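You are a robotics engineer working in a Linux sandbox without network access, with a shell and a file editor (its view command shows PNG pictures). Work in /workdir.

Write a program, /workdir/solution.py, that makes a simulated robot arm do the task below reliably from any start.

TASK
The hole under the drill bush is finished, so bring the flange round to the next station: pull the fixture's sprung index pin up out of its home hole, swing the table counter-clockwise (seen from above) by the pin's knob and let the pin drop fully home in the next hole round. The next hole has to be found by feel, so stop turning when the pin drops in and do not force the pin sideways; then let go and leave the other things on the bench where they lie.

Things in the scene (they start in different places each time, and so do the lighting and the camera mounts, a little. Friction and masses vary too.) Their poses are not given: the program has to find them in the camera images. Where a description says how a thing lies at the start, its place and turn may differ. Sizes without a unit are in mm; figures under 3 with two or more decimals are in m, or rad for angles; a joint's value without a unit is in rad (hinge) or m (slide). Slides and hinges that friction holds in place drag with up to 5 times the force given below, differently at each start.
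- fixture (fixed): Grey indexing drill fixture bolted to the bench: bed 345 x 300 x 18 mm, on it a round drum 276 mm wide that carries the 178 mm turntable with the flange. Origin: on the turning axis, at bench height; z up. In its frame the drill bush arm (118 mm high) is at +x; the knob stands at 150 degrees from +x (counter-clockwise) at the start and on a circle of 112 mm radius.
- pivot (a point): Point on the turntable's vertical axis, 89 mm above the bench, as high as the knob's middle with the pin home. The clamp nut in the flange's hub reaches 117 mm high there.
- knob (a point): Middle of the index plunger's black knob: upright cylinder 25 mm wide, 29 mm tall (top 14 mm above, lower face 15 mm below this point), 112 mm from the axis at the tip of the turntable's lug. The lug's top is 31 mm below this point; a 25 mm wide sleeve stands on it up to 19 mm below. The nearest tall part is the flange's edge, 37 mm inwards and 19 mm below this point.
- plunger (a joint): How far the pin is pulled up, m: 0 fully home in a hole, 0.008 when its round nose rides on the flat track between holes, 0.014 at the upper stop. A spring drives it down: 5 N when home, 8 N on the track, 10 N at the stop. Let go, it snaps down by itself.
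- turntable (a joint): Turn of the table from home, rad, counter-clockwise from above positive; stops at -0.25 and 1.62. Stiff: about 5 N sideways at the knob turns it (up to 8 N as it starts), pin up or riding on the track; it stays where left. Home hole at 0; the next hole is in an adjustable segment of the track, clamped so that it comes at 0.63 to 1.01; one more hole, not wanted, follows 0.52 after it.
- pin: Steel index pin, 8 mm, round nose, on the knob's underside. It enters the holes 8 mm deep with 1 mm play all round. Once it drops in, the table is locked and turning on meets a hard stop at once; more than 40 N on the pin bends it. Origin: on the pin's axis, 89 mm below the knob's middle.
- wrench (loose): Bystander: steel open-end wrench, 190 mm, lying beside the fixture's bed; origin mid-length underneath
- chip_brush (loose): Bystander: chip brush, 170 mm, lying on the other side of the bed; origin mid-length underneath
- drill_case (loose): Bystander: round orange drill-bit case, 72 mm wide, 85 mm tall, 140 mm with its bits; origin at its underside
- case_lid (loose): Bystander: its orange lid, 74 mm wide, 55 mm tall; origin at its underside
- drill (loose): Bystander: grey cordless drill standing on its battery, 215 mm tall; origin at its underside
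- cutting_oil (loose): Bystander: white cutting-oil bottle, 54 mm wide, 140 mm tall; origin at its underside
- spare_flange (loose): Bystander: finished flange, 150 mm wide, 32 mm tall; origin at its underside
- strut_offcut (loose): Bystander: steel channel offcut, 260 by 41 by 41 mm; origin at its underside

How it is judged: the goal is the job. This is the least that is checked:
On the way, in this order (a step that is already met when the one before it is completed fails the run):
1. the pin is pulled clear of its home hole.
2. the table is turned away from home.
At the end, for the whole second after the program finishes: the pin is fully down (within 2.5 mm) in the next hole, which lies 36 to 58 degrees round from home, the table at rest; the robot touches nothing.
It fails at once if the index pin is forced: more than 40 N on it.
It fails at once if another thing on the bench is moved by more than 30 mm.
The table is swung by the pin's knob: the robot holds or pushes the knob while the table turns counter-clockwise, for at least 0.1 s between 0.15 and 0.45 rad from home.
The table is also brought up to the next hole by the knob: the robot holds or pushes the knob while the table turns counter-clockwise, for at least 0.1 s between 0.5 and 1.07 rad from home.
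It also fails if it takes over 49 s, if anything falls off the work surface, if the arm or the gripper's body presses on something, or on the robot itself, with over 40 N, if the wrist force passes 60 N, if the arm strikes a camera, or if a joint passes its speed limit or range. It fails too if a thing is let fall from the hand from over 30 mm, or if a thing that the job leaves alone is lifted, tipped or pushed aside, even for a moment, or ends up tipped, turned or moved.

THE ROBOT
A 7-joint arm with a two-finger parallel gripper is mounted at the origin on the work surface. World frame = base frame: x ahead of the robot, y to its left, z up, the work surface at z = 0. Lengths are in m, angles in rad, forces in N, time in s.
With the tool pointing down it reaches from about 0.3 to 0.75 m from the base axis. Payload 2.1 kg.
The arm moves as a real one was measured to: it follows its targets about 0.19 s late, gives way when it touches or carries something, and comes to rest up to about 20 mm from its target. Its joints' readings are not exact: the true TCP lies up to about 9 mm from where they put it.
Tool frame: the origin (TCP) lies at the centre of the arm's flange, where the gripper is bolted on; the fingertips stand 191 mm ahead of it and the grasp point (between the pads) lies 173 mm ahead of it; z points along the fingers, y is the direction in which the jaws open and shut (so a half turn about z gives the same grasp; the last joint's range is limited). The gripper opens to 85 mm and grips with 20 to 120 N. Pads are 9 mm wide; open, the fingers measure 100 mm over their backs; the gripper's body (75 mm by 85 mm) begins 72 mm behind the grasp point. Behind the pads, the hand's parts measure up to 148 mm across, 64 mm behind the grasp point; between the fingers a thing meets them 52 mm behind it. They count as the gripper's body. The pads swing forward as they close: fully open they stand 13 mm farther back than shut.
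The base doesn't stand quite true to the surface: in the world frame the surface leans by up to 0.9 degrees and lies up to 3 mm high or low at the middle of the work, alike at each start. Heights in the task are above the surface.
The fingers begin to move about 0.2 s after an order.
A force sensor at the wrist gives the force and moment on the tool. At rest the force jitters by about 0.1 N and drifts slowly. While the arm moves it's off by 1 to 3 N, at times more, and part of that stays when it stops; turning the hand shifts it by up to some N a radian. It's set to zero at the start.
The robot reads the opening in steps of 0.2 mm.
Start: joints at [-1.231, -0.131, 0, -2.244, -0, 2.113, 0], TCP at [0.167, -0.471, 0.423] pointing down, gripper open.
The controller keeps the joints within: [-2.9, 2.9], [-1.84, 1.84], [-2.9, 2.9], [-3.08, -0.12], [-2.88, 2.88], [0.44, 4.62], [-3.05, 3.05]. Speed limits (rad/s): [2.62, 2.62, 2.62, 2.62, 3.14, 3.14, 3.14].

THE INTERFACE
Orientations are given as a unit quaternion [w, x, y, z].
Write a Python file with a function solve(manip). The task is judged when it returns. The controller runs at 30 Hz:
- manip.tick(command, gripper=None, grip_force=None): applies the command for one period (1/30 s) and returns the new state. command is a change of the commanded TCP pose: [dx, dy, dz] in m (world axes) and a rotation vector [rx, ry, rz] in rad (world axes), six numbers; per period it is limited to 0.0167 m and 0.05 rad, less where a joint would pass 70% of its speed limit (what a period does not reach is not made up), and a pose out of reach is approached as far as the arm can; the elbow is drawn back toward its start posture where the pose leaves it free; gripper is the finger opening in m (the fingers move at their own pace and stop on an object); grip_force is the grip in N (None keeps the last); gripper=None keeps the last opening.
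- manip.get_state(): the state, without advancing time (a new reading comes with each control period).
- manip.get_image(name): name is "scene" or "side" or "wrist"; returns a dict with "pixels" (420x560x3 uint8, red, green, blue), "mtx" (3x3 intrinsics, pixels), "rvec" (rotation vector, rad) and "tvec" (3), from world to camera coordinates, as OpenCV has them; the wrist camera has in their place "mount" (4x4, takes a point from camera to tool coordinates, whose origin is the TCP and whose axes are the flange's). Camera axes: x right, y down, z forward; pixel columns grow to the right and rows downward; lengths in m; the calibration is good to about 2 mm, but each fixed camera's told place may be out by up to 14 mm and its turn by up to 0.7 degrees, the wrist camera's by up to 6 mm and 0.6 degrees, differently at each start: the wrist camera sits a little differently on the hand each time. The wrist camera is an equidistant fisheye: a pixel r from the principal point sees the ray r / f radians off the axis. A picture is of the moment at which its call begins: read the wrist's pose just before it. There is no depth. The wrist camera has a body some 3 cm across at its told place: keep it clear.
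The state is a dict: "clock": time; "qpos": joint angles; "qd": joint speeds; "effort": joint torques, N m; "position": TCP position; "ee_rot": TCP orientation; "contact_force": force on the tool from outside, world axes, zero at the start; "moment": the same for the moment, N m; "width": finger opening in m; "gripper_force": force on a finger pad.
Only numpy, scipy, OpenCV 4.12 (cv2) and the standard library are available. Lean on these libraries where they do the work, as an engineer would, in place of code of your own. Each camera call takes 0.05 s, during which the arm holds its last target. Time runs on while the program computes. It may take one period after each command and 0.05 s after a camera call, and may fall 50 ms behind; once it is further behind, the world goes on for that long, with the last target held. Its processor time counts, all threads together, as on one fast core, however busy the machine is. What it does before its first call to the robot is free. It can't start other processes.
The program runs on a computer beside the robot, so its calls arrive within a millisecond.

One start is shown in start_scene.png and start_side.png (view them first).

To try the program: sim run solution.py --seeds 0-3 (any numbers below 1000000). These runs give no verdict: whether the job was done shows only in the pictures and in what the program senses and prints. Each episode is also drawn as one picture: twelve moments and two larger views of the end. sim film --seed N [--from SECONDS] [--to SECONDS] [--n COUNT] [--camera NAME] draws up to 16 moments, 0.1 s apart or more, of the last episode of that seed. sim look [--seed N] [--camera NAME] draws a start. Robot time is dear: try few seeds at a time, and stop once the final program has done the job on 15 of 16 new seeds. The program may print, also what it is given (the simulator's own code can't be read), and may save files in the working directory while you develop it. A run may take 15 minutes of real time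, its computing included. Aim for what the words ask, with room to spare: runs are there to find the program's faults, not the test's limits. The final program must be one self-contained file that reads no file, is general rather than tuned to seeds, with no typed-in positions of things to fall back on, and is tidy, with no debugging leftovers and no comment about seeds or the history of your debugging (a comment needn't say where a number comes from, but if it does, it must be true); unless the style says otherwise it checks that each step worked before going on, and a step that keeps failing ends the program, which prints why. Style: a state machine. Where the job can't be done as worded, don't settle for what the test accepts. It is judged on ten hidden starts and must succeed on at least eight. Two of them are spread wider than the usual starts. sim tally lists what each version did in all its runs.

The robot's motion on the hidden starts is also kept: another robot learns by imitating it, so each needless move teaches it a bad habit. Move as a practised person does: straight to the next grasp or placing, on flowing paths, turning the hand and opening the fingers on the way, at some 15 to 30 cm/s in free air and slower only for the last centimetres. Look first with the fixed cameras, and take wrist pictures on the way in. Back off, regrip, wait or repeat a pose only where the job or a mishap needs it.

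View /workdir/start_scene.png

View /workdir/start_side.png

```bash
cd /workdir; ls -la; sim --help; sim run --help; sim look --help; sim film --help; nproc; python3 -c "import cv2,scipy,numpy;print(cv2.__version__,scipy.__version__,numpy.__version__)"
```

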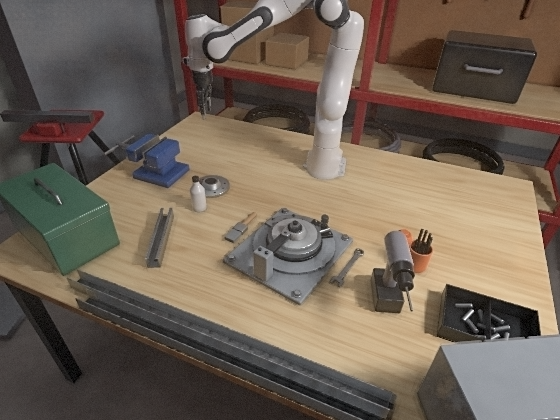

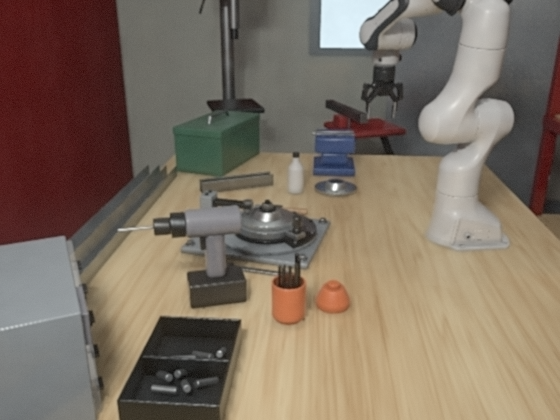

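```text
total 656
drwxr-xr-x  3 agent agent   4096 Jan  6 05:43 .
drwxr-xr-x 23 root  root    4096 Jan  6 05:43 ..
drwxr-xr-x  2 agent agent   4096 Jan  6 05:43 pics
-rw-r--r--  1 agent agent 357501 Jan  1  1970 start_scene.png
-rw-r--r--  1 agent agent 297822 Jan  1  1970 start_side.png
usage: sim [-h] {run,look,film,tally} ...

positional arguments:
  {run,look,film,tally}

options:
  -h, --help            show this help message and exit
usage: sim run [-h] [--seeds SEEDS] [--film] program

positional arguments:
  program

options:
  -h, --help     show this help message and exit
  --seeds SEEDS
  --film
usage: sim look [-h] [--seed SEED] [--camera CAMERA]

options:
  -h, --help       show this help message and exit
  --seed SEED
  --camera CAMERA
usage: sim film [-h] [--seed SEED] [--from START] [--to STOP] [--n N]
                [--camera CAMERA]

options:
  -h, --help       show this help message and exit
  --seed SEED
  --from START
  --to STOP
  --n N
  --camera CAMERA
4
4.12.0 1.16.1 2.3.5
```

```bash
cd /workdir; for s in 0 1 2; do sim look --seed $s; done; sim look --seed 0 --camera wrist; ls -la . pics; sim tally
```

```text
picture: /workdir/pics/look_1.png
picture: /workdir/pics/look_2.png
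picture: /workdir/pics/look_3.png
picture: /workdir/pics/look_4.png
.:
total 656
drwxr-xr-x  3 agent agent   4096 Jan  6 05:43 .
drwxr-xr-x 23 root  root    4096 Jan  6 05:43 ..
drwxr-xr-x  2 agent agent   4096 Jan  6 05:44 pics
-rw-r--r--  1 agent agent 357501 Jan  1  1970 start_scene.png
-rw-r--r--  1 agent agent 297822 Jan  1  1970 start_side.png

pics:
total 1360
drwxr-xr-x 2 agent agent   4096 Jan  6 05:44 .
drwxr-xr-x 3 agent agent   4096 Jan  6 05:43 ..
-rw-r--r-- 1 agent agent 350753 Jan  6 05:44 look_1.png
-rw-r--r-- 1 agent agent 355853 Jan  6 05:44 look_2.png
-rw-r--r-- 1 agent agent 357258 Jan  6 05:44 look_3.png
-rw-r--r-- 1 agent agent 311896 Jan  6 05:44 look_4.png
no runs yet
```

```bash
cd /workdir; python3 -c "
import cv2,numpy as np
im=[cv2.imread(f'pics/look_{i}.png') for i in (1,2,3,4)]
print([i.shape for i in im])
cv2.imwrite('m.png',np.vstack([np.hstack(im[:2]),np.hstack(im[2:])]))
"
```

View /workdir/m.png

```text
[(420, 560, 3), (420, 560, 3), (420, 560, 3), (420, 560, 3)]
```

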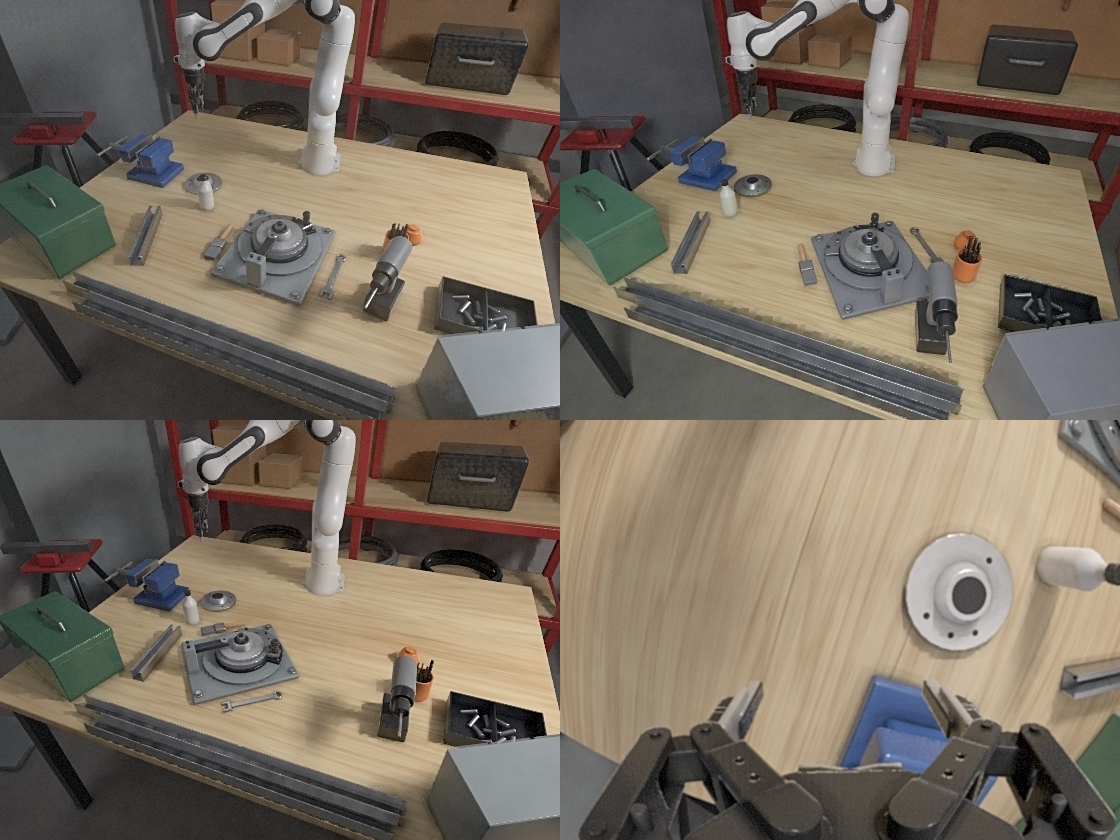

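```bash
cd /workdir; mkdir -p data; cat > probe0.py <<'E'
import numpy as np, pickle, glob
def solve(manip):
    d={'state':manip.get_state()}
    for n in ('scene','side','wrist'): d[n]=manip.get_image(n)
    k=len(glob.glob('/workdir/data/s_*.pkl'))
    import hashlib
    h=hashlib.md5(d['scene']['pixels'].tobytes()).hexdigest()[:6]
    pickle.dump(d,open(f'/workdir/data/s_{h}.pkl','wb'))
    print(h)
    if k==0:
        print(d['state'])
        for n in ('scene','side','wrist'): print(n,{a:b for a,b in d[n].items() if a!='pixels'})
E
time sim run probe0.py --seeds 0-11; ls data pics
```

```text
seed 0: ran (1.45 s)
  peaks (forces smoothed over 0.04 s; joint_speed as a share of its limit): {'wrist_N': 0.04, 'joint_speed': 0.0}
  printed:
    50446f
seed 1: ran (1.45 s)
  peaks (forces smoothed over 0.04 s; joint_speed as a share of its limit): {'wrist_N': 0.04, 'joint_speed': 0.0}
  printed:
    544b9a
    {'clock': 0.0, 'qpos': array([-1.23099344e+00, -1.28375801e-01,  6.89173254e-06, -2.24489590e+00,
            1.04957968e-05,  2.11268186e+00, -1.55984835e-05]), 'qd': array([-7.37844916e-04, -5.11337100e-05,  9.23525558e-04,  6.92326697e-04,
            5.64359216e-04,  1.07936176e-03,  8.59399851e-04]), 'effort': array([-3.99813410e-02, -2.67589410e+01, -1.57551726e-01,  2.35590553e+01,
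            6.89564220e-01,  2.51548449e+00, -1.57770021e-02]), 'position': array([ 0.16665422, -0.47140841,  0.42080551]), 'ee_rot': array([-0.00111134,  0.81649016, -0.57735615, -0.00156459]), 'contact_force': array([0., 0., 0.]), 'moment': array([ 0.00285476, -0.00653157,  0.00193243]), 'gripper_force': 0.0, 'width': 0.085466}
    scene {'mtx': array([[383.88246214,   0.        , 276.39418637],
           [  0.        , 383.88246214, 215.56608965],
           [  0.        ,   0.        ,   1.        ]]), 'rvec': array([ 1.38957816,  2.01185349, -0.9591772 ]), 'tvec': array([ 0.1604407 , -0.22158485,  1.67034253])}
    side {'mtx': array([[540.29002692,   0.        , 282.10588523],
           [  0.        , 540.29002692, 206.86669276],
           [  0.        ,   0.        ,   1.        ]]), 'rvec': array([ 0.03753819, -2.56080765,  1.75325852]), 'tvec': array([0.47027761, 0.07790324, 1.52301053])}
    wrist {'mtx': array([[325.1922621 ,   0.        , 277.44948977],
           [  0.        , 325.1922621 , 208.04813546],
           [  0.        ,   0.        ,   1.        ]]), 'mount': array([[-4.24231730e-04,  9.69388520e-01,  2.45531501e-01,
            -7.01191689e-02],
           [-9.99999752e-01, -2.73097042e-04, -6.49588698e-04,
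             1.28753383e-03],
           [-5.62649900e-04, -2.45531715e-01,  9.69388395e-01,
             1.93860073e-02],
           [ 0.00000000e+00,  0.00000000e+00,  0.00000000e+00,
             1.00000000e+00]])}
seed 2: ran (1.45 s)
  peaks (forces smoothed over 0.04 s; joint_speed as a share of its limit): {'wrist_N': 0.04, 'joint_speed': 0.0}
  printed:
    adcd30
seed 3: ran (1.45 s)
  peaks (forces smoothed over 0.04 s; joint_speed as a share of its limit): {'wrist_N': 0.04, 'joint_speed': 0.0}
  printed:
    ba960d
seed 4: ran (1.45 s)
  peaks (forces smoothed over 0.04 s; joint_speed as a share of its limit): {'wrist_N': 0.04, 'joint_speed': 0.0}
  printed:
    d72bbf
seed 5: ran (1.45 s)
  peaks (forces smoothed over 0.04 s; joint_speed as a share of its limit): {'wrist_N': 0.04, 'joint_speed': 0.0}
  printed:
    27b16d
seed 6: ran (1.45 s)
  peaks (forces smoothed over 0.04 s; joint_speed as a share of its limit): {'wrist_N': 0.04, 'joint_speed': 0.0}
  printed:
    0cecfe
seed 7: ran (1.45 s)
  peaks (forces smoothed over 0.04 s; joint_speed as a share of its limit): {'wrist_N': 0.04, 'joint_speed': 0.0}
  printed:
    bb70b2
seed 8: ran (1.45 s)
  peaks (forces smoothed over 0.04 s; joint_speed as a share of its limit): {'wrist_N': 0.04, 'joint_speed': 0.0}
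  printed:
    4f9263
seed 9: ran (1.45 s)
  peaks (forces smoothed over 0.04 s; joint_speed as a share of its limit): {'wrist_N': 0.04, 'joint_speed': 0.0}
  printed:
    687897
seed 10: ran (1.45 s)
  peaks (forces smoothed over 0.04 s; joint_speed as a share of its limit): {'wrist_N': 0.04, 'joint_speed': 0.0}
  printed:
    696d44
seed 11: ran (1.45 s)
  peaks (forces smoothed over 0.04 s; joint_speed as a share of its limit): {'wrist_N': 0.04, 'joint_speed': 0.0}
  printed:
    0c28e8
12 run
data:
s_0c28e8.pkl
s_0cecfe.pkl
s_27b16d.pkl
s_4f9263.pkl
s_50446f.pkl
s_544b9a.pkl
s_687897.pkl
s_696d44.pkl
s_adcd30.pkl
s_ba960d.pkl
s_bb70b2.pkl
s_d72bbf.pkl

pics:
look_1.png
look_2.png
look_3.png
look_4.png

real	0m18.151s
user	0m0.027s
sys	0m0.004s
```

```bash
cd /workdir; i=0; for h in 50446f 544b9a adcd30 ba960d d72bbf 27b16d 0cecfe bb70b2 4f9263 687897 696d44 0c28e8; do mv data/s_$h.pkl data/start_$i.pkl; i=$((i+1)); done
cat > rect.py <<'E'
import cv2,numpy as np,pickle
def rect(c,z,x0=.25,x1=.95,y0=-.35,y1=.45,s=.0016):
    X,Y=np.meshgrid(np.arange(x1,x0,-s),np.arange(y1,y0,-s),indexing='ij')
    P=np.stack([X,Y,np.full_like(X,z)],-1).reshape(-1,3)
    R=cv2.Rodrigues(c['rvec'])[0]; q=(P@R.T+c['tvec'])@c['mtx'].T; uv=(q[:,:2]/q[:,2:]).astype('f4').reshape(*X.shape,2)
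    return cv2.remap(c['pixels'][...,::-1].copy(),uv,None,cv2.INTER_CUBIC)
if __name__=='__main__':
    ims=[]
    for i in range(12):
        d=pickle.load(open(f'data/start_{i}.pkl','rb'))
        for n in('scene','side'):
            c=d[n];R=cv2.Rodrigues(c['rvec'])[0];print(i,n,(-R.T@c['tvec']).round(3),c['mtx'][0,0].round(1),end=' ')
        print(d['wrist']['mount'][:3,3].round(4))
        ims.append(rect(d['scene'],.018))
    cv2.imwrite('m.png',np.vstack([np.hstack(ims[i:i+4]) for i in (0,4,8)]))
E
python3 rect.py
```

View /workdir/m.png

```text
0 scene [1.411 0.357 0.907] 383.9 0 side [0.402 1.396 0.616] 540.3 [-0.0701  0.0013  0.0194]
1 scene [1.418 0.338 0.861] 383.9 1 side [0.401 1.41  0.631] 540.3 [-0.0701  0.0013  0.0194]
2 scene [1.428 0.37  0.885] 383.9 2 side [0.4   1.418 0.654] 540.3 [-0.0701  0.0013  0.0194]
3 scene [1.43  0.356 0.887] 383.9 3 side [0.381 1.428 0.62 ] 540.3 [-0.0701  0.0013  0.0194]
4 scene [1.427 0.379 0.893] 383.9 4 side [0.417 1.38  0.646] 540.3 [-0.0701  0.0013  0.0194]
5 scene [1.421 0.35  0.889] 383.9 5 side [0.38  1.406 0.641] 540.3 [-0.0701  0.0013  0.0194]
6 scene [1.415 0.358 0.898] 383.9 6 side [0.398 1.404 0.635] 540.3 [-0.0701  0.0013  0.0194]
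7 scene [1.403 0.347 0.863] 383.9 7 side [0.381 1.396 0.641] 540.3 [-0.0701  0.0013  0.0194]
8 scene [1.449 0.361 0.862] 383.9 8 side [0.414 1.393 0.66 ] 540.3 [-0.0701  0.0013  0.0194]
9 scene [1.414 0.369 0.876] 383.9 9 side [0.413 1.415 0.636] 540.3 [-0.0701  0.0013  0.0194]
10 scene [1.414 0.369 0.889] 383.9 10 side [0.418 1.422 0.66 ] 540.3 [-0.0701  0.0013  0.0194]
11 scene [1.405 0.376 0.886] 383.9 11 side [0.411 1.393 0.667] 540.3 [-0.0701  0.0013  0.0194]
```

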